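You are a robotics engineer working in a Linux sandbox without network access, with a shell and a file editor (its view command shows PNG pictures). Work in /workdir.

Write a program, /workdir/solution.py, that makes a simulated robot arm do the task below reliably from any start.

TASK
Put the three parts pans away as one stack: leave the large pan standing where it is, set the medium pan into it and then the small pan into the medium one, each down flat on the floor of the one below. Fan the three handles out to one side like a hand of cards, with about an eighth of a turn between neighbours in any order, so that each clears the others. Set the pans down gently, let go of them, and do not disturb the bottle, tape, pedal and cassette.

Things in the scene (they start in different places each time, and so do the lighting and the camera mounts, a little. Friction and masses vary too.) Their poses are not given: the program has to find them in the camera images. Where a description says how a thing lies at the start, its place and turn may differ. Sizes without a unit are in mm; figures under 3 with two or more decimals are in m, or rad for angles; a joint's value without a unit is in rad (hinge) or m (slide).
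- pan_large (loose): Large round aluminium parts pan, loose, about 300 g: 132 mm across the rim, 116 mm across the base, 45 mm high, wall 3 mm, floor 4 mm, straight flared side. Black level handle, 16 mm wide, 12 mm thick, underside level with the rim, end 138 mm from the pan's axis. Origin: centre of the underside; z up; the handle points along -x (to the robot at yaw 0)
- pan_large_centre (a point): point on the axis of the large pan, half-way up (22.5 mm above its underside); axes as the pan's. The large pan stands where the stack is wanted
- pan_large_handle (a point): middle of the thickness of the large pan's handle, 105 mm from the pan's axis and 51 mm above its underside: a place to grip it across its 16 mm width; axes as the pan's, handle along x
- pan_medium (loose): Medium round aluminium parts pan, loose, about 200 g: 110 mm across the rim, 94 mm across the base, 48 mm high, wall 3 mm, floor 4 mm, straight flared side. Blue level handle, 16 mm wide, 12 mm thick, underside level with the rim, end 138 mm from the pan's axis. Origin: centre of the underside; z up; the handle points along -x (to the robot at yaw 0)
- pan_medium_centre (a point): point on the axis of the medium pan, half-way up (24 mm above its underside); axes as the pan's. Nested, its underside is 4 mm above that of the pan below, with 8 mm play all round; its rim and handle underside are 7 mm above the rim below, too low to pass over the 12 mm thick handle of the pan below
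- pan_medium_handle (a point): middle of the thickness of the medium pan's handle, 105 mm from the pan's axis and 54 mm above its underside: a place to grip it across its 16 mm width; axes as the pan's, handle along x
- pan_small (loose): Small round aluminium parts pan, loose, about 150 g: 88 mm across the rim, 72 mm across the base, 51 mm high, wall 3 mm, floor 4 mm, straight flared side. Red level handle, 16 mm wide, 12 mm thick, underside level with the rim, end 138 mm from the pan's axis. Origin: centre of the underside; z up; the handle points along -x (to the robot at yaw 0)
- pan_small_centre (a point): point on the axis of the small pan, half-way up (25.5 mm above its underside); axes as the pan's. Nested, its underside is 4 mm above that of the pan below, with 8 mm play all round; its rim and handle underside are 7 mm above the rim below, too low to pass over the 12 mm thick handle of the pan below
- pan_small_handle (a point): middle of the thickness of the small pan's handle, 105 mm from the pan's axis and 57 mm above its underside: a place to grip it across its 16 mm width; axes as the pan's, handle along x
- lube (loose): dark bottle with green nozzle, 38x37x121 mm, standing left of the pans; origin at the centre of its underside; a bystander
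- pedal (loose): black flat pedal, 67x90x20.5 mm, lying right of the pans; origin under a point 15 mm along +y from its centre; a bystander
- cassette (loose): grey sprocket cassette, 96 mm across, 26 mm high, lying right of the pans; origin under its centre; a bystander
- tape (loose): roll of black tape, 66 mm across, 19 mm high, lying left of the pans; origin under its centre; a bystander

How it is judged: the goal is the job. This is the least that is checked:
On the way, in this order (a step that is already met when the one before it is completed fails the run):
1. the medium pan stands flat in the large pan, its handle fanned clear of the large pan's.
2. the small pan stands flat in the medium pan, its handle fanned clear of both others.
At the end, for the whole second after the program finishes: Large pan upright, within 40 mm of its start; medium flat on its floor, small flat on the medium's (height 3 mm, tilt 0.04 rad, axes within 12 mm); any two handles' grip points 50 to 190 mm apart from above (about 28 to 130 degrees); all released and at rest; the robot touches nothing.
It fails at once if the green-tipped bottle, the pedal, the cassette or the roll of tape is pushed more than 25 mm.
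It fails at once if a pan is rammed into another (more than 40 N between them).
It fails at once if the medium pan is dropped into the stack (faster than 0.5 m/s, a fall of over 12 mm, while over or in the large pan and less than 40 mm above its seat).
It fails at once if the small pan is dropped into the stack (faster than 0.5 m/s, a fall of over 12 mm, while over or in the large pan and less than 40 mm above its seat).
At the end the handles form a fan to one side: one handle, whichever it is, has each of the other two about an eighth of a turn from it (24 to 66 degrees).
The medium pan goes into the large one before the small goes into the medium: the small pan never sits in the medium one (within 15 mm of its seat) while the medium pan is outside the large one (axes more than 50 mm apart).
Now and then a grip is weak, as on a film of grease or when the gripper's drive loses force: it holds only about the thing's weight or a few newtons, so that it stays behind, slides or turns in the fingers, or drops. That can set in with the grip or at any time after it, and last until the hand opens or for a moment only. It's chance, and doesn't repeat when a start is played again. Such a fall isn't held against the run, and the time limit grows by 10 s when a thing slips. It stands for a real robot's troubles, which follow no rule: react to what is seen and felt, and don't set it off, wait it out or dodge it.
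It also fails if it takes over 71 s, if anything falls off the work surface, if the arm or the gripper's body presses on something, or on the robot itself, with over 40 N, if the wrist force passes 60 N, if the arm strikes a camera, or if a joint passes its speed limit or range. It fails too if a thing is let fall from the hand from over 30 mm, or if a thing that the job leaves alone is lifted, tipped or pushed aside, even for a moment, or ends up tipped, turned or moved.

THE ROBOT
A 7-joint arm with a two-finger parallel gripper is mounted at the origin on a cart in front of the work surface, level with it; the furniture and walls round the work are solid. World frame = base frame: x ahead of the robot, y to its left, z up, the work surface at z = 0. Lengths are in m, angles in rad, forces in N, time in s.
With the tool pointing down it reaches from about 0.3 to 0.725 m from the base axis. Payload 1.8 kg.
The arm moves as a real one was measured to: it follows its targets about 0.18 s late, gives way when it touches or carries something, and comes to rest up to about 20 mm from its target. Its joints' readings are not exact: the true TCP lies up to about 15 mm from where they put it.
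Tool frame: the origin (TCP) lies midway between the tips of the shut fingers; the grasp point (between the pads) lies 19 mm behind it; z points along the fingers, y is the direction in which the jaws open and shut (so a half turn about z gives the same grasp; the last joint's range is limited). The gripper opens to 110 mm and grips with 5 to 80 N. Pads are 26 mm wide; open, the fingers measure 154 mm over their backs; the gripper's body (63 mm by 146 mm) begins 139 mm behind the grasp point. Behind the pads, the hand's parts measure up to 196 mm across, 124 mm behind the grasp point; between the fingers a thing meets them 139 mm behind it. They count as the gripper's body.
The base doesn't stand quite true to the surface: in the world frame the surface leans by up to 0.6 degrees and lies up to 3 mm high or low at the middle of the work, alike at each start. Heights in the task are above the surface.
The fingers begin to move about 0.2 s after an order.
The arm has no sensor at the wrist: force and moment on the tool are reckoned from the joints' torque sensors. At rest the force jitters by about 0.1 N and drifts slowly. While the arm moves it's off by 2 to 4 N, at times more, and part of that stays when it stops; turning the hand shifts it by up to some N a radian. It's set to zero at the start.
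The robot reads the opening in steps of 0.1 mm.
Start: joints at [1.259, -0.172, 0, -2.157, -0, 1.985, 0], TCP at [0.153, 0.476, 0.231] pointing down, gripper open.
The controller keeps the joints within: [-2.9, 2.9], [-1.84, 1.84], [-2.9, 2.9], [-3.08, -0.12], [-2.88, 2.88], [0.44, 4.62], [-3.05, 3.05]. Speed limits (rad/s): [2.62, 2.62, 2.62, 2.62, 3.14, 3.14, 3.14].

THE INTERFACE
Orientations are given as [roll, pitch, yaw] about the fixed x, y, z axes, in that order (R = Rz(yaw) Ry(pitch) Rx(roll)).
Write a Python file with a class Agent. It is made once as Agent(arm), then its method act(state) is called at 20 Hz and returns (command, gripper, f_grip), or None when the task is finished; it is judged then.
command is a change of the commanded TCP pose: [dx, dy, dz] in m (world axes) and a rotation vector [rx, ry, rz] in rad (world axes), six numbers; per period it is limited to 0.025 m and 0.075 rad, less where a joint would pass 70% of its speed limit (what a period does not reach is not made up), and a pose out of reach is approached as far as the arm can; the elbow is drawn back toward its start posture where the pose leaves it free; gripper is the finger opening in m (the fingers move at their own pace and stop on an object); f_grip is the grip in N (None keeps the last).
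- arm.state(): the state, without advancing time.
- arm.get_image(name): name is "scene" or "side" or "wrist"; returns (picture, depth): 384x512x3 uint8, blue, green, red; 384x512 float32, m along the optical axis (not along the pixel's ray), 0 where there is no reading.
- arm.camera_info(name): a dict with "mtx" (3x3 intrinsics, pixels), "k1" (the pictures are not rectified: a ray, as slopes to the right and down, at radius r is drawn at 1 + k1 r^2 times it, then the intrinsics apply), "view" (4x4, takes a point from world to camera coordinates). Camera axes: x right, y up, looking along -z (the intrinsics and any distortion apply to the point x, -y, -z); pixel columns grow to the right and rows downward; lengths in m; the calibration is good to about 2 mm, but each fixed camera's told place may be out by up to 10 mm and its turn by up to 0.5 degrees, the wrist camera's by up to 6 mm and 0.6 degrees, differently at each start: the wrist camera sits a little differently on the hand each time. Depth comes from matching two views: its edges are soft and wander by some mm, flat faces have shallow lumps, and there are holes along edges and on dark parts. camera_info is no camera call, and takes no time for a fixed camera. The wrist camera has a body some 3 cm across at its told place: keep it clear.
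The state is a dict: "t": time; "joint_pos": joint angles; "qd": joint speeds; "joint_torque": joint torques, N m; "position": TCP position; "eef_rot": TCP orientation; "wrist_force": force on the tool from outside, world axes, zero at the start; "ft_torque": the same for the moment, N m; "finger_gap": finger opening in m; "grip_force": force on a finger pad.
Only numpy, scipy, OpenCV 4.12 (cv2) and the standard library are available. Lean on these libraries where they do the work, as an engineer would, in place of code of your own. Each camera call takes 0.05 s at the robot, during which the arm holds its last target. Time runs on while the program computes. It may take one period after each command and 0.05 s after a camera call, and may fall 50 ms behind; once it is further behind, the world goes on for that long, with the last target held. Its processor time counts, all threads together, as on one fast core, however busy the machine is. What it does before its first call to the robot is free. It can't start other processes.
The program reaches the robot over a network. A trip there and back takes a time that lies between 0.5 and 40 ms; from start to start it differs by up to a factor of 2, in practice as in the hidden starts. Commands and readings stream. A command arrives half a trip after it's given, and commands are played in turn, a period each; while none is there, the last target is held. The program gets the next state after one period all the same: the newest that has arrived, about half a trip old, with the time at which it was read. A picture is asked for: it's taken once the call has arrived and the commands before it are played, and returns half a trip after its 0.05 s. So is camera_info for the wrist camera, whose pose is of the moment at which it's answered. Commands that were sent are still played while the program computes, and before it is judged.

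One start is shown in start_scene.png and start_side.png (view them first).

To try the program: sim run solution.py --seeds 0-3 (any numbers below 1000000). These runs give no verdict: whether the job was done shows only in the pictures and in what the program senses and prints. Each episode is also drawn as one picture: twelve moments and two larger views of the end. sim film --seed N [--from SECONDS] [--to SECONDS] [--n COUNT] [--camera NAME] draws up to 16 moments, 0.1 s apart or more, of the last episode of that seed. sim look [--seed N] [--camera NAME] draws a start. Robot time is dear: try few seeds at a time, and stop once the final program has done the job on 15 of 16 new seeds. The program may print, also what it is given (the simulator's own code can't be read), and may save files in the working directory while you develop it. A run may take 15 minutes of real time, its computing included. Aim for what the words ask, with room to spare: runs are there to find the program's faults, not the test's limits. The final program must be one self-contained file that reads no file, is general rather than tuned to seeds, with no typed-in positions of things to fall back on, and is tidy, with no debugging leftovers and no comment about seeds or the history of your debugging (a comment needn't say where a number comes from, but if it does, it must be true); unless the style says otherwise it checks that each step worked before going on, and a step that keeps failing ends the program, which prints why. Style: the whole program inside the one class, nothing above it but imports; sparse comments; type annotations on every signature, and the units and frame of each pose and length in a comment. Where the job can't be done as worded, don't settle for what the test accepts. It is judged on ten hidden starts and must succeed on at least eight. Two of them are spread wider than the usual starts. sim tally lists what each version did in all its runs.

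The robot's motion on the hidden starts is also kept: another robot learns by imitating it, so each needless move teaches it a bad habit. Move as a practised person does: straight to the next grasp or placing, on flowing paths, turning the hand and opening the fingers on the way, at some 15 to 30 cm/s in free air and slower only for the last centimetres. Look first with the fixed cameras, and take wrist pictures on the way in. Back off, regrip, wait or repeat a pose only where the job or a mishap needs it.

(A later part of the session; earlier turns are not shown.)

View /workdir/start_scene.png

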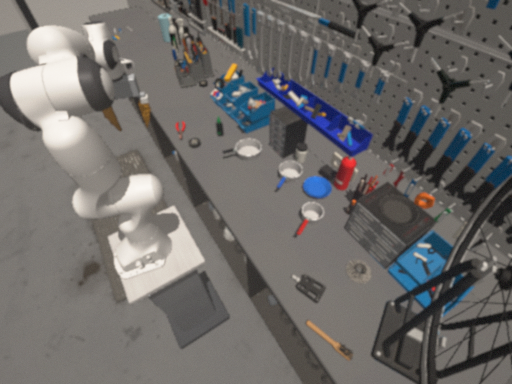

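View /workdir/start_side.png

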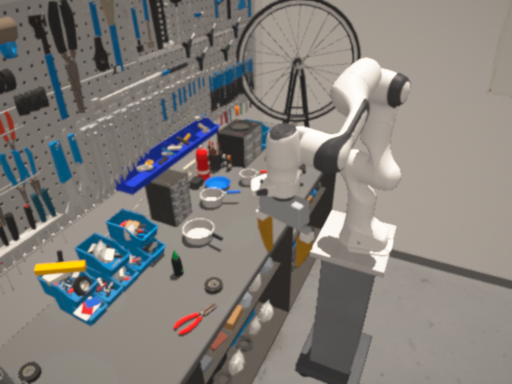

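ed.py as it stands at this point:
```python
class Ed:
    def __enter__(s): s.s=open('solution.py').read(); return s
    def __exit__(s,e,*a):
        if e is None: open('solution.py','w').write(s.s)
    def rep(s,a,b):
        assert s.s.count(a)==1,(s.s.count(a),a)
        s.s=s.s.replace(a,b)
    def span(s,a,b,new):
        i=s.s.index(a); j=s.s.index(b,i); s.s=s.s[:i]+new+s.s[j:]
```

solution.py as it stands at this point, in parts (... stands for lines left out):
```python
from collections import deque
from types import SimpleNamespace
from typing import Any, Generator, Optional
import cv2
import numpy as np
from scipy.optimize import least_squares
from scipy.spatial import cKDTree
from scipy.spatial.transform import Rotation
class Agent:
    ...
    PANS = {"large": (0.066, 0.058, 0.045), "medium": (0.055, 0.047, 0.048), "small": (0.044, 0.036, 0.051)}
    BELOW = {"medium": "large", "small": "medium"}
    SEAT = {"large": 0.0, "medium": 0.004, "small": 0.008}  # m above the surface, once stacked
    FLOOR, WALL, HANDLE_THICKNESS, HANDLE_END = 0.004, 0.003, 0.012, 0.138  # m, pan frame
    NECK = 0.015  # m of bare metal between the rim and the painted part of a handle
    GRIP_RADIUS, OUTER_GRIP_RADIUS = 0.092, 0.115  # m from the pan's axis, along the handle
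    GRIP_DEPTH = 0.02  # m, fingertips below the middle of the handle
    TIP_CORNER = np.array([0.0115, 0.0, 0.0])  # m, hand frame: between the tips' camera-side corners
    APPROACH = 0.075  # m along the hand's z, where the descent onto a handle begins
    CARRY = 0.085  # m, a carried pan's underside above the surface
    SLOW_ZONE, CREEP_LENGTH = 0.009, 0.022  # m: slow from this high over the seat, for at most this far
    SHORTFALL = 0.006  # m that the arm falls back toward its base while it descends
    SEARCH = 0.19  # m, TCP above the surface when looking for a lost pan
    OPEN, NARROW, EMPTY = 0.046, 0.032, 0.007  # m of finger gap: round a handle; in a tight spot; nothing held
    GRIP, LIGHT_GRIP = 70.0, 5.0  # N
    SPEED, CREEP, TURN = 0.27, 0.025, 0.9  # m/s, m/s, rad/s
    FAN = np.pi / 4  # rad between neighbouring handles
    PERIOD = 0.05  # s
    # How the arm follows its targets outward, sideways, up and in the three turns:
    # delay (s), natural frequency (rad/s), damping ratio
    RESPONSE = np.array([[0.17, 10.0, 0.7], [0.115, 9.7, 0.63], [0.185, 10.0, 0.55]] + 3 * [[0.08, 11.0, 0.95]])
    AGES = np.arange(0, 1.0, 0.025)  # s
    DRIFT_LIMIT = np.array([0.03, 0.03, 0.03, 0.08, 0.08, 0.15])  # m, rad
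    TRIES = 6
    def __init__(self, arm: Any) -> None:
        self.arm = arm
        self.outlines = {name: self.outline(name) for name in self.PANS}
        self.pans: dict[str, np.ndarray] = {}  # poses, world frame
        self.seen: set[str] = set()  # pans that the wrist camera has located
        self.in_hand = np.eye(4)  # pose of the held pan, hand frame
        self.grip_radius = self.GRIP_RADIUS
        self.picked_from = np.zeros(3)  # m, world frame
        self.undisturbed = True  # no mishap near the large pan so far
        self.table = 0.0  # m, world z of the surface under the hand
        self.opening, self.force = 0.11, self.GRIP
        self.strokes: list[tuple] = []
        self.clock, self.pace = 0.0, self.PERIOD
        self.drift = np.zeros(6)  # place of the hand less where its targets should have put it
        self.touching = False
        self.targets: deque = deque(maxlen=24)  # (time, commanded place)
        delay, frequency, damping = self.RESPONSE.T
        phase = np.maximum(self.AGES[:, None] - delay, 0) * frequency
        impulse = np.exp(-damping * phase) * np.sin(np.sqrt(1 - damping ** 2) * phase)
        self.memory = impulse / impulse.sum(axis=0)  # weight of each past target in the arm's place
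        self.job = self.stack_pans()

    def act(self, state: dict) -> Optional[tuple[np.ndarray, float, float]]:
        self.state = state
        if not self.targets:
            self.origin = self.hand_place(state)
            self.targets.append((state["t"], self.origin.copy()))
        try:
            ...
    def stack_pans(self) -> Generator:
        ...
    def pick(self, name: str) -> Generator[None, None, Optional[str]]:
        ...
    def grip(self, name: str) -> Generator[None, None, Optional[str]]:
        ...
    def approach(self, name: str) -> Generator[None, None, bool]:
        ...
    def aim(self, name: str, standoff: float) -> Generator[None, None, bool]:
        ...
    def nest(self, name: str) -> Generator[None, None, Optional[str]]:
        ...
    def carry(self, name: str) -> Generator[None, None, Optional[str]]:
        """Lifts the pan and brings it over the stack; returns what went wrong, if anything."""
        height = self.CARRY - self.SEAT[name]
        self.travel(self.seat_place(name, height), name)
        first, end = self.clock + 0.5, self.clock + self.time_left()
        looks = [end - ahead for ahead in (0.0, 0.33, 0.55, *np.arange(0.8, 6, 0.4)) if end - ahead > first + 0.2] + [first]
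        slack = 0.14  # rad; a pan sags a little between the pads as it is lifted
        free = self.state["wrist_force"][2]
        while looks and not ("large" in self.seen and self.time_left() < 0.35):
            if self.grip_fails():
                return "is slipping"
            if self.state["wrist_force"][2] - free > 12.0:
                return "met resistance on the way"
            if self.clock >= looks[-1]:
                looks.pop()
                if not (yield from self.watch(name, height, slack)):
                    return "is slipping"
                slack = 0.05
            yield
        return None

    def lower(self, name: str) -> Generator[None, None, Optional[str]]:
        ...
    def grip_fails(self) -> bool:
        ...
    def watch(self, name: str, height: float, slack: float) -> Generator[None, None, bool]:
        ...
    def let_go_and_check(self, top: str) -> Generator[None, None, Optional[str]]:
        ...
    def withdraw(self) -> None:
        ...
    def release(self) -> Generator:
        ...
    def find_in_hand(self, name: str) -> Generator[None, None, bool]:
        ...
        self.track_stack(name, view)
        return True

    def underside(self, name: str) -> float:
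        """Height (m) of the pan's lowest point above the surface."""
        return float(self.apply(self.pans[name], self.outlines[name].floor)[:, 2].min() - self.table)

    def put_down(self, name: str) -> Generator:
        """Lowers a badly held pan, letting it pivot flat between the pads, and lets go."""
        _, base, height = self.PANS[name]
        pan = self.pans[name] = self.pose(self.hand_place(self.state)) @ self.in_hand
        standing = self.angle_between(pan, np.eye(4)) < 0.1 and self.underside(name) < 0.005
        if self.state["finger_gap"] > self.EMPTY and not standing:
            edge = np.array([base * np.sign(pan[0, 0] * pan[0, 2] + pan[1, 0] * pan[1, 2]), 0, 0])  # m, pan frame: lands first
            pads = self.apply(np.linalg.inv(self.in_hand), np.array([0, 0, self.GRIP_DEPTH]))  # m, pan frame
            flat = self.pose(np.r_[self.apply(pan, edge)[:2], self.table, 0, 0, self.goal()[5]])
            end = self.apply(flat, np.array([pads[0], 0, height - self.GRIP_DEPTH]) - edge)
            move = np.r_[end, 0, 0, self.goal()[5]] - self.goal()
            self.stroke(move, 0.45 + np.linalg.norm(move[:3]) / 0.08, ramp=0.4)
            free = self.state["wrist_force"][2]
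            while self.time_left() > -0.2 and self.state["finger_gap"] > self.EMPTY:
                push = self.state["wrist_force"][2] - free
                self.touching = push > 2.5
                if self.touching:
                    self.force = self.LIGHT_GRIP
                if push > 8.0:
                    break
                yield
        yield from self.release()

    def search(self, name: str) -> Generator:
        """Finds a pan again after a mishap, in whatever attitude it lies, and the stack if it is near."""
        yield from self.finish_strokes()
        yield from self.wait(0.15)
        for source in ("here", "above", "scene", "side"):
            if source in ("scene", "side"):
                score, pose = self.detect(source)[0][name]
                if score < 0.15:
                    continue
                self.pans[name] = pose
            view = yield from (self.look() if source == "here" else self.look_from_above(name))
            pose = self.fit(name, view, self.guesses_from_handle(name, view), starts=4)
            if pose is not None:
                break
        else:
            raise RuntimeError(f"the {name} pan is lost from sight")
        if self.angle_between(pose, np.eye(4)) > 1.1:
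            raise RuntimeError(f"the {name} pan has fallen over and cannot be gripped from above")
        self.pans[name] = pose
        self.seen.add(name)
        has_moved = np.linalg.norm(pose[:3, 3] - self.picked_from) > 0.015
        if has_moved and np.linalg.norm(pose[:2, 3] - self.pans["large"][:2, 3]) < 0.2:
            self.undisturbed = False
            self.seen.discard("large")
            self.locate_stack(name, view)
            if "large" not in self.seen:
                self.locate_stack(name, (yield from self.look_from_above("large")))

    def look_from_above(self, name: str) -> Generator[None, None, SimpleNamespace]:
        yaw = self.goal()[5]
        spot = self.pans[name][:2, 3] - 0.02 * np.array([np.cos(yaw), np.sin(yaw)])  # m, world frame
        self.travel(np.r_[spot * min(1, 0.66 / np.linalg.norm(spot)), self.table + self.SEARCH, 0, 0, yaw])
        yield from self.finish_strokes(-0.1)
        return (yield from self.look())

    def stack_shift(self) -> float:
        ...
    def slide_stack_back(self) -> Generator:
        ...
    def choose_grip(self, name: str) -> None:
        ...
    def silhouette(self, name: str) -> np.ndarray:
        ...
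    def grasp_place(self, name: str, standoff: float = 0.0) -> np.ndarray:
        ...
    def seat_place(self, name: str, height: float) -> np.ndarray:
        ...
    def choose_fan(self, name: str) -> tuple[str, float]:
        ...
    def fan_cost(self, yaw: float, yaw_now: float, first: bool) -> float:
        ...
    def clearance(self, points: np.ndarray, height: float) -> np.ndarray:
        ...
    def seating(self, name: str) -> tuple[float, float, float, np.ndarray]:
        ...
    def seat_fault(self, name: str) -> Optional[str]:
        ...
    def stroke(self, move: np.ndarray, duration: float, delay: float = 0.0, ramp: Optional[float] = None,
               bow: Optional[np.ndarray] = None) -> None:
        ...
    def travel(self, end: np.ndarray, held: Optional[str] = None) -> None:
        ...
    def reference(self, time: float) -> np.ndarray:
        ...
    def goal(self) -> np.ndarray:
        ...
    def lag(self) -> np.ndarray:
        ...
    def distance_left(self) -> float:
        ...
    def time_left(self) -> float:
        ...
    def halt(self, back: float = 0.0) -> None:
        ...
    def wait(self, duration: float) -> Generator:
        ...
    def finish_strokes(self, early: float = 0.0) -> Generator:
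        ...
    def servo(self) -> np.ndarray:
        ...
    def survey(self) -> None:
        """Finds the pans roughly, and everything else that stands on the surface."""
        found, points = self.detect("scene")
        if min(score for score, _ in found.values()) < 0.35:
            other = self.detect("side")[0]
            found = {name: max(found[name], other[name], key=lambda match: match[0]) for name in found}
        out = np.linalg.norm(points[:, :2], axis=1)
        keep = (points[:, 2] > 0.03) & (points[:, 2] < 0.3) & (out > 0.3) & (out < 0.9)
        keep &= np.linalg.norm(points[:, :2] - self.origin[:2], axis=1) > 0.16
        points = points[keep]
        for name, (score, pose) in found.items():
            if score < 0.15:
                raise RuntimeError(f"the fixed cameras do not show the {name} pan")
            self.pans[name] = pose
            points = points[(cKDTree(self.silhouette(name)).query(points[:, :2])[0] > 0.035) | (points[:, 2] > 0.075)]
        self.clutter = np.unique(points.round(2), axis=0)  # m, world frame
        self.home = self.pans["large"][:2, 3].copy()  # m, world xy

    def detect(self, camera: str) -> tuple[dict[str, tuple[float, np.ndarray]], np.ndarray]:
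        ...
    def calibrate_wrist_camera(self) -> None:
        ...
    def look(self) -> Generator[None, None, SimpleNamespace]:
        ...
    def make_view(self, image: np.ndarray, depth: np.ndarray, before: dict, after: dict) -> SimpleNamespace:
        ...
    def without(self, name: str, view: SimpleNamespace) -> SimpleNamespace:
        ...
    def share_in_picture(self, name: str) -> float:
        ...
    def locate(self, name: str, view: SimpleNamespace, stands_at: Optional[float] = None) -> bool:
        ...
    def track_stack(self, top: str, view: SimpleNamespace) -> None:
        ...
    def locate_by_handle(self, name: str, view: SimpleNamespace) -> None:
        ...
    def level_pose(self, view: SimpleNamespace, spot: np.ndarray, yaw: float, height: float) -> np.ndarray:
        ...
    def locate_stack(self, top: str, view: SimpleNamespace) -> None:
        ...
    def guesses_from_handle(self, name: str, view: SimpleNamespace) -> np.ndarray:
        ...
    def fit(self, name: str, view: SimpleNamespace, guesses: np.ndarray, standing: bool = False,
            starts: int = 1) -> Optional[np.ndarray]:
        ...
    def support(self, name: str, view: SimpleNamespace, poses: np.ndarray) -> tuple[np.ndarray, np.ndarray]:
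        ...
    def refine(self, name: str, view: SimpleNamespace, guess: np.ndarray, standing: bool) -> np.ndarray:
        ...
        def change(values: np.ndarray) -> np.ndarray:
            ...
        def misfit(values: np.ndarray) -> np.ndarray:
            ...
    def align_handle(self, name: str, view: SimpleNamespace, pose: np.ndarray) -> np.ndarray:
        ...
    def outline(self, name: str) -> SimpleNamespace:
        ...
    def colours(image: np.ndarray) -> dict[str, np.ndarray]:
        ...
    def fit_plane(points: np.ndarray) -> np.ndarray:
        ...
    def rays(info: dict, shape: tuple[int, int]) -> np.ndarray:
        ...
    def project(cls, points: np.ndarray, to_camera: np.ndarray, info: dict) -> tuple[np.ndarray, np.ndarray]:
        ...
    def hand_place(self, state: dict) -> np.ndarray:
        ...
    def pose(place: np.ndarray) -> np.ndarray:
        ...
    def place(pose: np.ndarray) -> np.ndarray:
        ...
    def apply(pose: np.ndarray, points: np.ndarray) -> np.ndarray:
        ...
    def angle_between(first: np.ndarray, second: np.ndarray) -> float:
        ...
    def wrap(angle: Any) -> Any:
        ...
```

```bash
cd /workdir; python3 - <<'E'
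from ed import *
with Ed() as e:
    e.span("    def put_down(","    def search(",'''    def put_down(self, name: str) -> Generator:
        """Lowers a badly held pan, letting it pivot flat between the pads, and lets go."""
        pan = self.pans[name] = self.pose(self.hand_place(self.state)) @ self.in_hand
        standing = self.angle_between(pan, np.eye(4)) < 0.1 and self.underside(name) < 0.005
        if self.state["finger_gap"] > self.EMPTY and not standing:
            pads = self.apply(np.linalg.inv(self.in_hand), np.array([0, 0, self.GRIP_DEPTH]))  # m, pan frame
            tips = self.apply(self.resting_pose(name), np.array([pads[0], 0, self.PANS[name][2] - self.GRIP_DEPTH]))
            move = np.r_[tips, 0, 0, self.goal()[5]] - self.goal()
            self.stroke(move, 0.45 + np.linalg.norm(move[:3]) / 0.08, ramp=0.4)
            free = self.state["wrist_force"][2]
            while self.time_left() > -0.2 and self.state["finger_gap"] > self.EMPTY:
                push = self.state["wrist_force"][2] - free
                self.touching = push > 2.5
                if self.touching:
                    self.force = self.LIGHT_GRIP
                if push > 8.0:
                    break
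                yield
        yield from self.release()

    def resting_pose(self, name: str) -> np.ndarray:
        """Where a tipped pan comes to lie flat: on the surface, in a wider pan or on a narrower one."""
        pan, yaw = self.pans[name], self.goal()[5]
        edge = self.PANS[name][1] * np.sign(pan[:2, 0] @ pan[:2, 2])  # m along the pan's x: lands first
        spot = np.r_[pan[:2, 3] + edge * (pan[:2, 0] - [np.cos(yaw), np.sin(yaw)]), self.table]  # m, world frame
        for other, (radius, _, height) in self.PANS.items():
            under = self.pans[other][:3, 3]
            if other != name and np.linalg.norm(spot[:2] - under[:2]) < radius - 0.005:
                spot = under + [0, 0, self.FLOOR] if radius > self.PANS[name][0] else np.r_[spot[:2], under[2] + height]
        return self.pose(np.r_[spot, 0, 0, yaw])

''')
    e.rep('''        yield from self.finish_strokes()
        yield from self.wait(0.15)
        for source''','''        yield from self.finish_strokes()
        for source''')
    e.rep('''            view = yield from (self.look() if source == "here" else self.look_from_above(name))
            pose = self.fit(name, view, self.guesses_from_handle(name, view), starts=4)
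            if pose is not None:
                break
''','''            if source != "here":
                yield from self.rise_above(name)
            pose, view = yield from self.find_at_rest(name)
            if pose is not None:
                break
''')
    e.rep('''                self.locate_stack(name, (yield from self.look_from_above("large")))

    def look_from_above(self, name: str) -> Generator[None, None, SimpleNamespace]:
''','''                yield from self.rise_above("large")
                self.locate_stack(name, (yield from self.look()))

    def find_at_rest(self, name: str) -> Generator[None, None, tuple[Optional[np.ndarray], SimpleNamespace]]:
        """The pan's pose, once two wrist pictures running agree on it, and the last view."""
        pose = None
        for count in range(8):
            earlier = pose
            view = yield from self.look()
            pose = self.fit(name, view, self.guesses_from_handle(name, view), starts=4)
            if pose is None and count >= 2:
                break
            if pose is not None and earlier is not None and np.abs(pose - earlier).max(axis=0) @ [0.1, 0.1, 0.1, 1] < 0.006:
                break
            yield
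        return pose, view

    def rise_above(self, name: str) -> Generator:
''')
    e.rep('''        yield from self.finish_strokes(-0.1)
        return (yield from self.look())
''','''        yield from self.finish_strokes(-0.1)
''')
    e.rep('''            if pose is not None and earlier is not None and np.abs(pose - earlier).max(axis=0) @ [0.1, 0.1, 0.1, 1] < 0.006:
                break
''','''            if pose is not None and earlier is not None:
                if np.linalg.norm((pose - earlier)[:3, 3]) < 0.003 and self.angle_between(pose, earlier) < 0.02:
                    break
''')
    e.rep("0.27, 0.025, 0.9","0.27, 0.025, 1.15")
    e.rep("SHORTFALL = 0.006","SHORTFALL = 0.0045")
    e.rep("self.time_left() < 0.35)","self.time_left() < 0.38)")
    e.span("        self.pans: dict","        delay, frequency",'''        self.pans: dict[str, np.ndarray] = {}  # poses, world frame
        self.seen: set[str] = set()  # pans that the wrist camera has located
        self.clutter = np.zeros((0, 3))  # m, world frame: points on everything else that stands up
        self.home = np.zeros(2)  # m, world xy of the large pan at the start
        self.table = 0.0  # m, world z of the surface under the hand
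        self.undisturbed = True  # no mishap near the large pan so far

        self.lens: dict = {}
        self.mount = np.eye(4)  # pose of the wrist camera, hand frame
        self.wrist_rays = np.zeros((0, 0, 3))  # m, camera frame

        self.opening, self.force = 0.11, self.GRIP  # m, N
        self.grip_radius = self.GRIP_RADIUS  # m
        self.in_hand = np.eye(4)  # pose of the held pan, hand frame
        self.picked_from = np.zeros(3)  # m, world frame
        self.fan_side = ("large", 1.0)

        self.state: dict = {}
        self.origin = np.zeros(6)  # place of the hand before the strokes
        self.strokes: list[tuple] = []
        self.clock, self.pace = 0.0, self.PERIOD  # s
        self.drift = np.zeros(6)  # place of the hand less where its targets should have put it
        self.touching = False
        self.targets: deque = deque(maxlen=24)  # (time, commanded place)
''')
    e.rep('''        self.clutter = np.unique(points.round(2), axis=0)  # m, world frame
        self.home = self.pans["large"][:2, 3].copy()  # m, world xy
''','''        self.clutter = np.unique(points.round(2), axis=0)
        self.home = self.pans["large"][:2, 3].copy()
''')
E
cat solution.py
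```

```text
from collections import deque
from types import SimpleNamespace
from typing import Any, Generator, Optional

import cv2
import numpy as np
from scipy.optimize import least_squares
from scipy.spatial import cKDTree
from scipy.spatial.transform import Rotation


class Agent:
    """Nests the medium and the small pan in the large one, handles fanned.

    Lengths are in m, angles in rad, times in s, forces in N. A "pose" is a 4x4 matrix and a
    "place" is [x, y, z, roll, pitch, yaw]; both are in the world frame unless said otherwise.
    Pan frame: origin under the centre, z up, handle along -x. Hand frame: the tool frame
    turned half about its x axis, so that z is up and x points at the held pan.
    The job is a generator that yields once per control period.
    """

    # rim radius, base radius, height (m, pan frame)
    PANS = {"large": (0.066, 0.058, 0.045), "medium": (0.055, 0.047, 0.048), "small": (0.044, 0.036, 0.051)}
    BELOW = {"medium": "large", "small": "medium"}
    SEAT = {"large": 0.0, "medium": 0.004, "small": 0.008}  # m above the surface, once stacked
    FLOOR, WALL, HANDLE_THICKNESS, HANDLE_END = 0.004, 0.003, 0.012, 0.138  # m, pan frame
    NECK = 0.015  # m of bare metal between the rim and the painted part of a handle
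    GRIP_RADIUS, OUTER_GRIP_RADIUS = 0.092, 0.115  # m from the pan's axis, along the handle
    GRIP_DEPTH = 0.02  # m, fingertips below the middle of the handle
    TIP_CORNER = np.array([0.0115, 0.0, 0.0])  # m, hand frame: between the tips' camera-side corners
    APPROACH = 0.075  # m along the hand's z, where the descent onto a handle begins
    CARRY = 0.085  # m, a carried pan's underside above the surface
    SLOW_ZONE, CREEP_LENGTH = 0.009, 0.022  # m: slow from this high over the seat, for at most this far
    SHORTFALL = 0.0045  # m that the arm falls back toward its base while it descends
    SEARCH = 0.19  # m, TCP above the surface when looking for a lost pan
    OPEN, NARROW, EMPTY = 0.046, 0.032, 0.007  # m of finger gap: round a handle; in a tight spot; nothing held
    GRIP, LIGHT_GRIP = 70.0, 5.0  # N
    SPEED, CREEP, TURN = 0.27, 0.025, 1.15  # m/s, m/s, rad/s
    FAN = np.pi / 4  # rad between neighbouring handles
    PERIOD = 0.05  # s
    # How the arm follows its targets outward, sideways, up and in the three turns:
    # delay (s), natural frequency (rad/s), damping ratio
    RESPONSE = np.array([[0.17, 10.0, 0.7], [0.115, 9.7, 0.63], [0.185, 10.0, 0.55]] + 3 * [[0.08, 11.0, 0.95]])
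    AGES = np.arange(0, 1.0, 0.025)  # s
    DRIFT_LIMIT = np.array([0.03, 0.03, 0.03, 0.08, 0.08, 0.15])  # m, rad
    TRIES = 6

    def __init__(self, arm: Any) -> None:
        self.arm = arm
        self.outlines = {name: self.outline(name) for name in self.PANS}
        self.pans: dict[str, np.ndarray] = {}  # poses, world frame
        self.seen: set[str] = set()  # pans that the wrist camera has located
        self.clutter = np.zeros((0, 3))  # m, world frame: points on everything else that stands up
        self.home = np.zeros(2)  # m, world xy of the large pan at the start
        self.table = 0.0  # m, world z of the surface under the hand
        self.undisturbed = True  # no mishap near the large pan so far

        self.lens: dict = {}
        self.mount = np.eye(4)  # pose of the wrist camera, hand frame
        self.wrist_rays = np.zeros((0, 0, 3))  # m, camera frame

        self.opening, self.force = 0.11, self.GRIP  # m, N
        self.grip_radius = self.GRIP_RADIUS  # m
        self.in_hand = np.eye(4)  # pose of the held pan, hand frame
        self.picked_from = np.zeros(3)  # m, world frame
        self.fan_side = ("large", 1.0)

        self.state: dict = {}
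        self.origin = np.zeros(6)  # place of the hand before the strokes
        self.strokes: list[tuple] = []
        self.clock, self.pace = 0.0, self.PERIOD  # s
        self.drift = np.zeros(6)  # place of the hand less where its targets should have put it
        self.touching = False
        self.targets: deque = deque(maxlen=24)  # (time, commanded place)
        delay, frequency, damping = self.RESPONSE.T
        phase = np.maximum(self.AGES[:, None] - delay, 0) * frequency
        impulse = np.exp(-damping * phase) * np.sin(np.sqrt(1 - damping ** 2) * phase)
        self.memory = impulse / impulse.sum(axis=0)  # weight of each past target in the arm's place
        self.job = self.stack_pans()

    def act(self, state: dict) -> Optional[tuple[np.ndarray, float, float]]:
        self.state = state
        if not self.targets:
            self.origin = self.hand_place(state)
            self.targets.append((state["t"], self.origin.copy()))
        try:
            next(self.job)
        except StopIteration:
            return None
        except RuntimeError as reason:
            print(f"Giving up: {reason}")
            return None
        return self.servo(), self.opening, self.force

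    # ---- The job ----

    def stack_pans(self) -> Generator:
        self.survey()
        self.calibrate_wrist_camera()
        for name in self.BELOW:
            for _ in range(self.TRIES):
                trouble = (yield from self.pick(name)) or (yield from self.nest(name))
                if not trouble:
                    break
                print(f"{self.state['t']:.1f} s: the {name} pan {trouble}")
                yield from self.search(name)
                if not self.seat_fault(name):
                    if self.goal()[2] < self.table + 0.1:
                        self.withdraw()
                    break
            else:
                raise RuntimeError(f"the {name} pan is not nested after {self.TRIES} tries")
            offset, tilt, height, fan = self.seating(name)
            print(f"{self.state['t']:.1f} s: {name} pan nested, {offset * 1e3:.1f} mm off centre, tilt {tilt:.3f} rad, "
                  f"{height * 1e3:+.1f} mm from its seat, handle gaps {np.degrees(fan).round()} degrees")
        for _ in range(2):
            if self.stack_shift() > 0.028:
                yield from self.slide_stack_back()
        yield from self.finish_strokes(-0.25)
        print(f"{self.state['t']:.1f} s: done, the large pan {self.stack_shift() * 1e3:.0f} mm from its start")

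    def pick(self, name: str) -> Generator[None, None, Optional[str]]:
        """Reaches for the pan's handle and grips it; returns what went wrong, if anything."""
        self.choose_grip(name)
        self.picked_from = self.pans[name][:3, 3].copy()
        move = self.grasp_place(name) - self.goal()
        if np.linalg.norm(move[:3]) < 0.025 and np.abs(move[3:]).max() < 0.3:
            if np.linalg.norm(move[:3]) > 0.008 or np.abs(move[3:]).max() > 0.08:
                self.stroke(move, 0.55)
        elif not (yield from self.approach(name)):
            return "is not where it was expected"
        return (yield from self.grip(name))

    def grip(self, name: str) -> Generator[None, None, Optional[str]]:
        """Ends the descent and closes the fingers; returns what went wrong, if anything."""
        free = self.state["wrist_force"][2]
        while self.time_left() > 0 or (self.time_left() > -1.0 and (np.abs(self.lag()[:3]) > [0.007, 0.007, 0.004]).any()):
            if self.state["wrist_force"][2] - free > 8.0:
                self.halt(0.3)
                self.withdraw()
                return "has something in the way of the fingers"
            yield
        self.opening = 0.0
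        deadline = self.clock + 0.65
        while self.clock < deadline and self.state["grip_force"] < 0.8 * self.GRIP:
            self.touching = self.state["grip_force"] > 1.0
            yield
        self.touching = False
        if self.grip_fails() or self.state["finger_gap"] > 0.022:
            yield from self.release()
            return "is not firmly in the fingers"
        self.in_hand = np.linalg.inv(self.pose(self.hand_place(self.state))) @ self.pans[name]
        self.in_hand[1, 3] = 0.0
        self.picked_from = self.pans[name][:3, 3].copy()
        return None

    def approach(self, name: str) -> Generator[None, None, bool]:
        """Swings over the handle and starts down onto it, once the wrist camera has found the pan."""
        self.travel(self.grasp_place(name, self.APPROACH))
        for share in (0.25, 0.4, 0.55):
            while self.time_left() > -0.3 and (self.distance_left() > 0.13 or self.share_in_picture(name) < share):
                yield
            if (yield from self.aim(name, self.APPROACH)):
                break
        else:
            return False
        yield from self.finish_strokes(0.45)
        self.stroke(self.grasp_place(name) - self.goal(), 0.95)
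        yield from self.wait(0.35)
        if (yield from self.aim(name, 0.0)):
            return True
        self.halt()
        return False

    def aim(self, name: str, standoff: float) -> Generator[None, None, bool]:
        """Takes a wrist picture in passing and bends the path to standoff m above the grasp."""
        view = yield from self.look()
        found = self.locate(name, view, None if name in self.seen else 0.0)
        if found:
            self.stroke(self.grasp_place(name, standoff) - self.goal(), 0.45)
        return found

    def nest(self, name: str) -> Generator[None, None, Optional[str]]:
        """Puts the held pan into the stack and checks it; returns what went wrong, if anything."""
        self.fan_side = self.choose_fan(name)
        for _ in range(2):
            trouble = (yield from self.carry(name)) or (yield from self.lower(name))
            if not trouble:
                self.pans[name] = self.pose(self.hand_place(self.state)) @ self.in_hand
                return (yield from self.let_go_and_check(name))
            print(f"{self.state['t']:.1f} s: the {name} pan {trouble}")
            self.undisturbed &= self.distance_left() > 0.25
            self.touching = False
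            self.halt(0.15)
            if not (yield from self.find_in_hand(name)):
                break
            tipped = self.angle_between(self.in_hand, np.eye(4))
            if tipped > 0.5 or self.grip_fails() or (tipped > 0.2 and self.underside(name) < 0.01):
                break
        yield from self.put_down(name)
        return "has to be gripped anew"

    def carry(self, name: str) -> Generator[None, None, Optional[str]]:
        """Lifts the pan and brings it over the stack; returns what went wrong, if anything."""
        height = self.CARRY - self.SEAT[name]
        self.travel(self.seat_place(name, height), name)
        first, end = self.clock + 0.5, self.clock + self.time_left()
        looks = [end - ahead for ahead in (0.0, 0.33, 0.55, *np.arange(0.8, 6, 0.4)) if end - ahead > first + 0.2] + [first]
        slack = 0.14  # rad; a pan sags a little between the pads as it is lifted
        free = self.state["wrist_force"][2]
        while looks and not ("large" in self.seen and self.time_left() < 0.38):
            if self.grip_fails():
                return "is slipping"
            if self.state["wrist_force"][2] - free > 12.0:
                return "met resistance on the way"
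            if self.clock >= looks[-1]:
                looks.pop()
                if not (yield from self.watch(name, height, slack)):
                    return "is slipping"
                slack = 0.05
            yield
        return None

    def lower(self, name: str) -> Generator[None, None, Optional[str]]:
        """Lowers the pan until the floor below takes its weight; returns what went wrong, if anything."""
        height = self.SLOW_ZONE
        seat = self.seat_place(name, height)
        self.stroke(seat - self.goal(), 1.0, bow=self.SHORTFALL * seat[:2] / np.linalg.norm(seat[:2]))
        looks = [self.clock + 0.92, self.clock + 0.6]
        creep_at = self.clock + 0.75
        forces = deque([self.state["wrist_force"][2]], maxlen=8)
        while True:
            if self.grip_fails():
                return None if self.touching else "is slipping"
            if looks and self.clock >= looks[-1]:
                looks.pop()
                if not (yield from self.watch(name, height, 0.05)):
                    return "tipped on the way down"
            if height > 0 and self.clock >= creep_at:
                height -= self.CREEP_LENGTH
                self.stroke(np.array([0, 0, -self.CREEP_LENGTH, 0, 0, 0]), self.CREEP_LENGTH / self.CREEP + 0.2, ramp=0.2)
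            above = self.hand_place(self.state)[2] - self.seat_place(name, 0.0)[2]
            push = self.state["wrist_force"][2] - np.median(forces)
            self.touching = above < 0.002
            if above > 0.02 or (push < 2.0 and not self.touching):
                forces.append(self.state["wrist_force"][2])
            if above <= 0.005 and (push > 2.5 or above < -0.003 or self.time_left() <= 0):
                return None
            if push > 7.0 or self.time_left() < -0.5:
                return "met resistance above its seat"
            yield

    def grip_fails(self) -> bool:
        return self.state["finger_gap"] < self.EMPTY or self.state["grip_force"] < 0.5 * self.GRIP

    def watch(self, name: str, height: float, slack: float) -> Generator[None, None, bool]:
        """Checks that the held pan has tipped by less than slack; bends the path to height m above its seat."""
        view = yield from self.look()
        expected = view.hand @ self.in_hand
        pose = self.fit(name, view, expected[None])
        if pose is None or self.angle_between(pose, expected) > slack:
            return False
        self.in_hand = np.linalg.inv(view.hand) @ pose
        self.pans[name] = pose
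        if self.distance_left() < 0.2:
            yield
            self.track_stack(name, view)
            if self.undisturbed and name == "medium":
                self.home = self.pans["large"][:2, 3].copy()
        self.stroke(self.seat_place(name, height) - self.goal(), 0.45)
        return True

    def let_go_and_check(self, top: str) -> Generator[None, None, Optional[str]]:
        """Lets go, and looks at the stack as the hand leaves; returns what is wrong with it, if anything."""
        yield from self.release()
        self.withdraw()
        yield from self.wait(0.2)
        view = yield from self.look()
        if not self.locate(top, view):
            return "is not to be seen in the stack"
        yield
        self.locate_stack(top, view)
        return self.seat_fault(top)

    def withdraw(self) -> None:
        self.stroke(np.r_[self.APPROACH * self.pose(self.goal())[:3, 2], 0, 0, 0], 0.7)

    def release(self) -> Generator:
        """Stops pressing down and opens the fingers."""
        self.halt()
        self.origin[2] = max(self.origin[2], self.hand_place(self.state)[2] - 0.003)
        self.opening, self.force = self.OPEN, self.GRIP
        deadline = self.clock + 1.5
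        while self.state["finger_gap"] < 0.02:
            if self.clock > deadline:
                raise RuntimeError("the fingers do not open")
< truncated lines 297-731 >
...f.table) < 0.025)][::15]
        plane = self.fit_plane(bench) if len(bench) > 200 else np.array([0, 0, self.table])
        if np.abs(plane[:2]).max() > 0.05:
            plane = np.array([0, 0, self.table])
        self.table = float(plane @ np.r_[hand[:2, 3], 1])
        return SimpleNamespace(hand=hand, eye=eye, points=points, valid=valid, colours=colours, plane=plane,
                               nearest=cv2.erode(filled, np.ones((5, 5), np.uint8)))

    def without(self, name: str, view: SimpleNamespace) -> SimpleNamespace:
        """The view less the points that lie on a pan whose pose is known."""
        local = self.apply(np.linalg.inv(self.pans[name]), view.points)
        radius, base, height = self.PANS[name]
        wall = base + (radius - base) * local[..., 2] / height  # m from the axis
        own = (np.hypot(local[..., 0], local[..., 1]) < wall + 0.003) & (local[..., 2] > 0)
        return SimpleNamespace(**{**vars(view), "valid": view.valid & ~own})

    def share_in_picture(self, name: str) -> float:
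        """How much of the pan's rim the wrist camera should have in its picture now."""
        eye = self.pose(self.hand_place(self.state)) @ self.mount
        pixels, _ = self.project(self.apply(self.pans[name], self.outlines[name].rim), np.linalg.inv(eye), self.lens)
        return float(((pixels > 0) & (pixels < 2 * np.array(self.wrist_rays.shape[1::-1]))).all(axis=1).mean())

    def locate(self, name: str, view: SimpleNamespace, stands_at: Optional[float] = None) -> bool:
        """Updates a pan's pose from a view; stands_at pins it level, that many m above the surface."""
        guess = self.pans[name]
        if stands_at is not None:
            guess = self.level_pose(view, guess[:2, 3], self.place(guess)[5], stands_at)
        reach = 0.012 if name in self.seen else 0.042 if self.undisturbed else 0.075  # m
        shifts = np.mgrid[-reach:reach + 1e-6:0.003, -reach:reach + 1e-6:0.003].reshape(2, -1).T
        guesses = np.repeat(guess[None], len(shifts), axis=0)
        guesses[:, :2, 3] += shifts[np.argsort(np.linalg.norm(shifts, axis=1))]
        pose = self.fit(name, view, guesses, stands_at is not None)
        if pose is None:
            return False
        if not self.seen:
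            # The fixed camera's error, and the arm's, are much the same for all that it found.
            error = pose[:3, 3] - self.pans[name][:3, 3]
            self.clutter[:, :2] += error[:2]
            self.home += error[:2]
            for other in self.pans.values():
                other[:3, 3] += error
        self.pans[name] = pose
        self.seen.add(name)
        return True

    def track_stack(self, top: str, view: SimpleNamespace) -> None:
        """Follows the pans that are stacked before this one by their outermost rim."""
        view = self.without(top, view)
        medium_in_large = np.linalg.inv(self.pans["large"]) @ self.pans["medium"]
        if top == "small":
            view = self.without("medium", view)
        if not self.locate("large", view, self.SEAT["large"]) and "large" not in self.seen:
            self.locate_by_handle("large", view)
        if top == "small":
            self.pans["medium"] = self.pans["large"] @ medium_in_large

    def locate_by_handle(self, name: str, view: SimpleNamespace) -> None:
        """Places a pan that stands on the surface by its handle, if all of the painted part shows."""
        radius, _, height = self.PANS[name]
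        points = view.points[view.valid & view.colours[name]]
        up = points[:, 2] - points[:, :2] @ view.plane[:2] - view.plane[2]
        x, y, _ = self.apply(np.linalg.inv(self.pans[name]), points).T
        patch = points[(np.abs(up - height - 0.01) < 0.005) & (np.abs(y) < 0.035) & (x < -0.05) & (x > -0.17), :2]
        if len(patch) < 100:
            return
        centre = patch.mean(axis=0)
        axes = np.linalg.eigh(np.cov(patch.T))[1]
        inward = axes[:, 1] * np.sign(axes[:, 1] @ self.pans[name][:2, 0])
        tip, root = np.percentile((patch - centre) @ inward, [0.5, 99.5])
        width = np.ptp(np.percentile((patch - centre) @ axes[:, 0], [1, 99]))
        if root - tip > self.HANDLE_END - radius - self.NECK - 0.008 and 0.009 < width < 0.018:
            axis = centre + (tip - 0.002 + self.HANDLE_END) * inward
            self.pans[name] = self.level_pose(view, axis, np.arctan2(inward[1], inward[0]), 0.0)
            self.seen.add(name)

    def level_pose(self, view: SimpleNamespace, spot: np.ndarray, yaw: float, height: float) -> np.ndarray:
        """The pose at world xy spot that is parallel to the surface and height m above it."""
        level = np.r_[spot, view.plane @ np.r_[spot, 1] + height, view.plane[1], -view.plane[0], 0]
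        return self.pose(level) @ self.pose(np.array([0, 0, 0, 0, 0, yaw]))

    def locate_stack(self, top: str, view: SimpleNamespace) -> None:
        """Updates each pan that is stacked before this one."""
        self.track_stack(top, view)
        if top == "small":
            self.locate("medium", self.without(top, view), self.SEAT["medium"])

    def guesses_from_handle(self, name: str, view: SimpleNamespace) -> np.ndarray:
        """Poses of the pan rolled every way about each patch that looks like its handle."""
        radius, _, height = self.PANS[name]
        mask = cv2.morphologyEx((view.colours[name] & view.valid).astype(np.uint8), cv2.MORPH_CLOSE, np.ones((3, 3), np.uint8))
        count, labels = cv2.connectedComponents(mask)
        middle = (radius + self.NECK + self.HANDLE_END) / 2  # m from the axis to the painted part's middle
        turns = self.pose(np.array([[shift, 0, 0, roll, 0, 0] for shift in np.arange(-0.015, 0.016, 0.005)
                                    for roll in np.arange(-np.pi, np.pi, 0.07)]))
        to_pan = self.pose(np.array([middle, 0, -height - self.HANDLE_THICKNESS / 2, 0, 0, 0]))
        guesses = [self.pans[name][None]]
        for label in range(1, count):
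            patch = view.points[(labels == label) & view.valid]
            if len(patch) < 40:
                continue
            centre = patch.mean(axis=0)
            spread, axes = np.linalg.eigh(np.cov(patch.T))
            if not (0.008 ** 2 < spread[2] < 0.03 ** 2 and spread[1] < 0.008 ** 2):
                continue
            sight = (centre - view.eye[:3, 3]) / np.linalg.norm(centre - view.eye[:3, 3])
            for x, y, z in (axes[:, 2], -axes[:, 2]):
                along = np.r_[centre + 0.005 * sight, 0, -np.arcsin(z), np.arctan2(y, x)]
                guesses.append(self.pose(along) @ turns @ to_pan)
        return np.concatenate(guesses)

    def fit(self, name: str, view: SimpleNamespace, guesses: np.ndarray, standing: bool = False,
            starts: int = 1) -> Optional[np.ndarray]:
        """Refines the best of the guessed poses on the depth points; None if the view disagrees."""
        agree, against = self.support(name, view, guesses)
        best, best_score = None, 0.0
        for index in np.argsort(against - agree, kind="stable")[:starts]:
            pose = self.refine(name, view, guesses[index], standing)
            (agreed,), (refuted,) = self.support(name, view, pose[None])
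            if agreed > (0.12 if standing else 0.3) and refuted < 0.15 * agreed and agreed - refuted > best_score:
                best, best_score = pose, agreed - refuted
        return None if best is None else self.align_handle(name, view, best)

    def support(self, name: str, view: SimpleNamespace, poses: np.ndarray) -> tuple[np.ndarray, np.ndarray]:
        """Per pose, how much of the rim the depth confirms, and how much of rim and floor it rules out."""
        outline = self.outlines[name]
        probes = np.vstack([outline.rim, outline.floor[::4] / 2]) @ poses[:, :3, :3].transpose(0, 2, 1) + poses[:, None, :3, 3]
        pixels, depth = self.project(probes, np.linalg.inv(view.eye), self.lens)
        size = np.array(view.nearest.shape[::-1])
        inside = ((pixels >= 0) & (pixels <= size - 1)).all(axis=-1)
        pixels = np.clip(pixels, 0, size - 1).round().astype(int)
        gap = view.nearest[pixels[..., 1], pixels[..., 0]] - depth
        inside &= gap < 5
        confirmed = (inside & (np.abs(gap) < 0.005))[:, :len(outline.rim)]
        refuted = (inside & (gap > 0.008)) | (probes[..., 2] < self.table - 0.02)
        return confirmed.mean(axis=1), refuted.sum(axis=1) / len(outline.rim)

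    def refine(self, name: str, view: SimpleNamespace, guess: np.ndarray, standing: bool) -> np.ndarray:
        """Least-squares fit of the pan's floor, wall and rim to the points near them."""
        radius, base, height = self.PANS[name]
        to_pan = np.linalg.inv(guess)
        points, eye = self.apply(to_pan, view.points[view.valid]), self.apply(to_pan, view.eye[:3, 3])
        out = np.hypot(points[:, 0], points[:, 1])
        margin = 0.004 if standing else 0.008  # m
        near = (points[:, 2] < height + margin) & (points[:, 2] > np.where(out < base - 0.008, -0.008, 0.012))
        points = points[near & (out < radius + margin + 0.001)]
        if len(points) < 40:
            return guess
        points = points[::1 + len(points) // 900]
        flare = (radius - base) / height
        outward = points[:, :2] / np.maximum(np.hypot(points[:, 0], points[:, 1]), 1e-6)[:, None]
        outer_face = ((eye - points)[:, :2] * outward).sum(axis=1) > flare * (eye - points)[:, 2]
        foot = np.where(outer_face, base, base - self.WALL)

        def change(values: np.ndarray) -> np.ndarray:
            return self.pose(np.r_[values, np.zeros(6 - len(values))])

        def misfit(values: np.ndarray) -> np.ndarray:
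            pose = change(values)
            x, y, z = ((points - pose[:3, 3]) @ pose[:3, :3]).T
            out = np.hypot(x, y)
            floor = np.hypot(z - self.FLOOR, np.maximum(out - base + self.WALL, 0))
            wall = np.hypot(out - foot - flare * z, np.maximum(z - height, 0))
            rim = np.hypot(z - height, np.maximum(np.abs(out - radius + 0.001) - 0.002, 0))
            return np.minimum(np.minimum(floor, wall), rim)

        values = np.zeros(2 if standing else 5)
        for scale in (margin / 2, 0.001):
            values = least_squares(misfit, values, loss="cauchy", f_scale=scale, max_nfev=7,
                                   x_scale=np.array([1, 1, 1, 20, 20])[:len(values)] * 0.005).x
        return guess @ change(values)

    def align_handle(self, name: str, view: SimpleNamespace, pose: np.ndarray) -> np.ndarray:
        """Turns the pose about its axis onto the handle, if that is in sight."""
        radius, _, height = self.PANS[name]
        x, y, z = self.apply(np.linalg.inv(pose), view.points[view.valid & view.colours[name]]).T
        out, turn = np.hypot(x, y), np.arctan2(-y, -x)
        handle = (out > radius + 0.022) & (out < self.HANDLE_END) & (np.abs(z - height - 0.01) < 0.006) & (np.abs(turn) < 0.45)
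        if handle.sum() < 60:
            return pose
        return pose @ self.pose(np.array([0, 0, 0, 0, 0, np.median(turn[handle])]))

    # ---- Geometry ----

    def outline(self, name: str) -> SimpleNamespace:
        """Points (m, pan frame) round the rim, round the base and along the handle."""
        radius, base, height = self.PANS[name]
        angles = np.linspace(0, 2 * np.pi, 48, endpoint=False)
        circle = np.c_[np.cos(angles), np.sin(angles), np.zeros(48)]
        return SimpleNamespace(rim=(radius - 0.001) * circle + [0, 0, height], floor=base * circle,
                               handle=np.linspace([-radius, 0, height], [-self.HANDLE_END, 0, height], 9))

    @staticmethod
    def colours(image: np.ndarray) -> dict[str, np.ndarray]:
        """Masks of the orange fingers and of each pan's handle colour."""
        hue, saturation, value = cv2.split(cv2.cvtColor(image, cv2.COLOR_BGR2HSV))
        vivid = (saturation > 130) & (value > 35)
        return {"fingers": vivid & (hue > 10) & (hue < 28), "large": ~vivid & (value < 90),
                "medium": vivid & (hue > 100) & (hue < 125), "small": vivid & ((hue < 8) | (hue > 172))}

    @staticmethod
    def fit_plane(points: np.ndarray) -> np.ndarray:
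        """[a, b, c] of the surface z = a x + b y + c that most of the world points lie on."""
        terms = np.c_[points[:, :2], np.ones(len(points))]
        plane = np.array([0, 0, np.median(points[:, 2])])
        for tolerance in (0.012, 0.006, 0.003, 0.002):
            errors = np.abs(terms @ plane - points[:, 2])
            close = errors <= max(tolerance, np.median(errors))
            plane = np.linalg.lstsq(terms[close], points[close, 2], rcond=None)[0]
        return plane

    @staticmethod
    def rays(info: dict, shape: tuple[int, int]) -> np.ndarray:
        """Per pixel, the point at 1 m depth in the camera frame."""
        right, down = cv2.initInverseRectificationMap(info["mtx"], np.array([info["k1"], 0, 0, 0]), np.eye(3), np.eye(3),
                                                      shape[::-1], cv2.CV_32FC1)
        return np.dstack([right, -down, -np.ones(shape)])

    @classmethod
    def project(cls, points: np.ndarray, to_camera: np.ndarray, info: dict) -> tuple[np.ndarray, np.ndarray]:
        """Pixels and depths (m) of world points."""
        local = cls.apply(to_camera, points)
        depth = np.maximum(-local[..., 2], 1e-3)
        right, down = local[..., 0] / depth, -local[..., 1] / depth
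        stretch = 1 + info["k1"] * (right ** 2 + down ** 2)
        matrix = info["mtx"]
        return np.stack([matrix[0, 0] * right * stretch + matrix[0, 2], matrix[1, 1] * down * stretch + matrix[1, 2]], -1), depth

    def hand_place(self, state: dict) -> np.ndarray:
        """The measured place of the hand frame, its yaw unwrapped by the first and last joints."""
        roll, pitch, yaw = state["eef_rot"]
        rough = state["joint_pos"][0] + state["joint_pos"][2] - state["joint_pos"][6]
        return np.r_[state["position"], self.wrap(roll - np.pi), pitch, rough + self.wrap(yaw - rough)]

    @staticmethod
    def pose(place: np.ndarray) -> np.ndarray:
        matrix = np.zeros(place.shape[:-1] + (4, 4))
        matrix[..., :3, :3] = Rotation.from_euler("xyz", place[..., 3:]).as_matrix()
        matrix[..., :3, 3], matrix[..., 3, 3] = place[..., :3], 1
        return matrix

    @staticmethod
    def place(pose: np.ndarray) -> np.ndarray:
        return np.r_[pose[:3, 3], Rotation.from_matrix(pose[:3, :3]).as_euler("xyz")]

    @staticmethod
    def apply(pose: np.ndarray, points: np.ndarray) -> np.ndarray:
        return (points.reshape(-1, 3) @ pose[:3, :3].T + pose[:3, 3]).reshape(points.shape)

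    @staticmethod
    def angle_between(first: np.ndarray, second: np.ndarray) -> float:
        """Angle between the z axes of two poses."""
        return float(np.arccos(np.clip(first[:3, 2] @ second[:3, 2], -1, 1)))

    @staticmethod
    def wrap(angle: Any) -> Any:
        return (angle + np.pi) % (2 * np.pi) - np.pi
```

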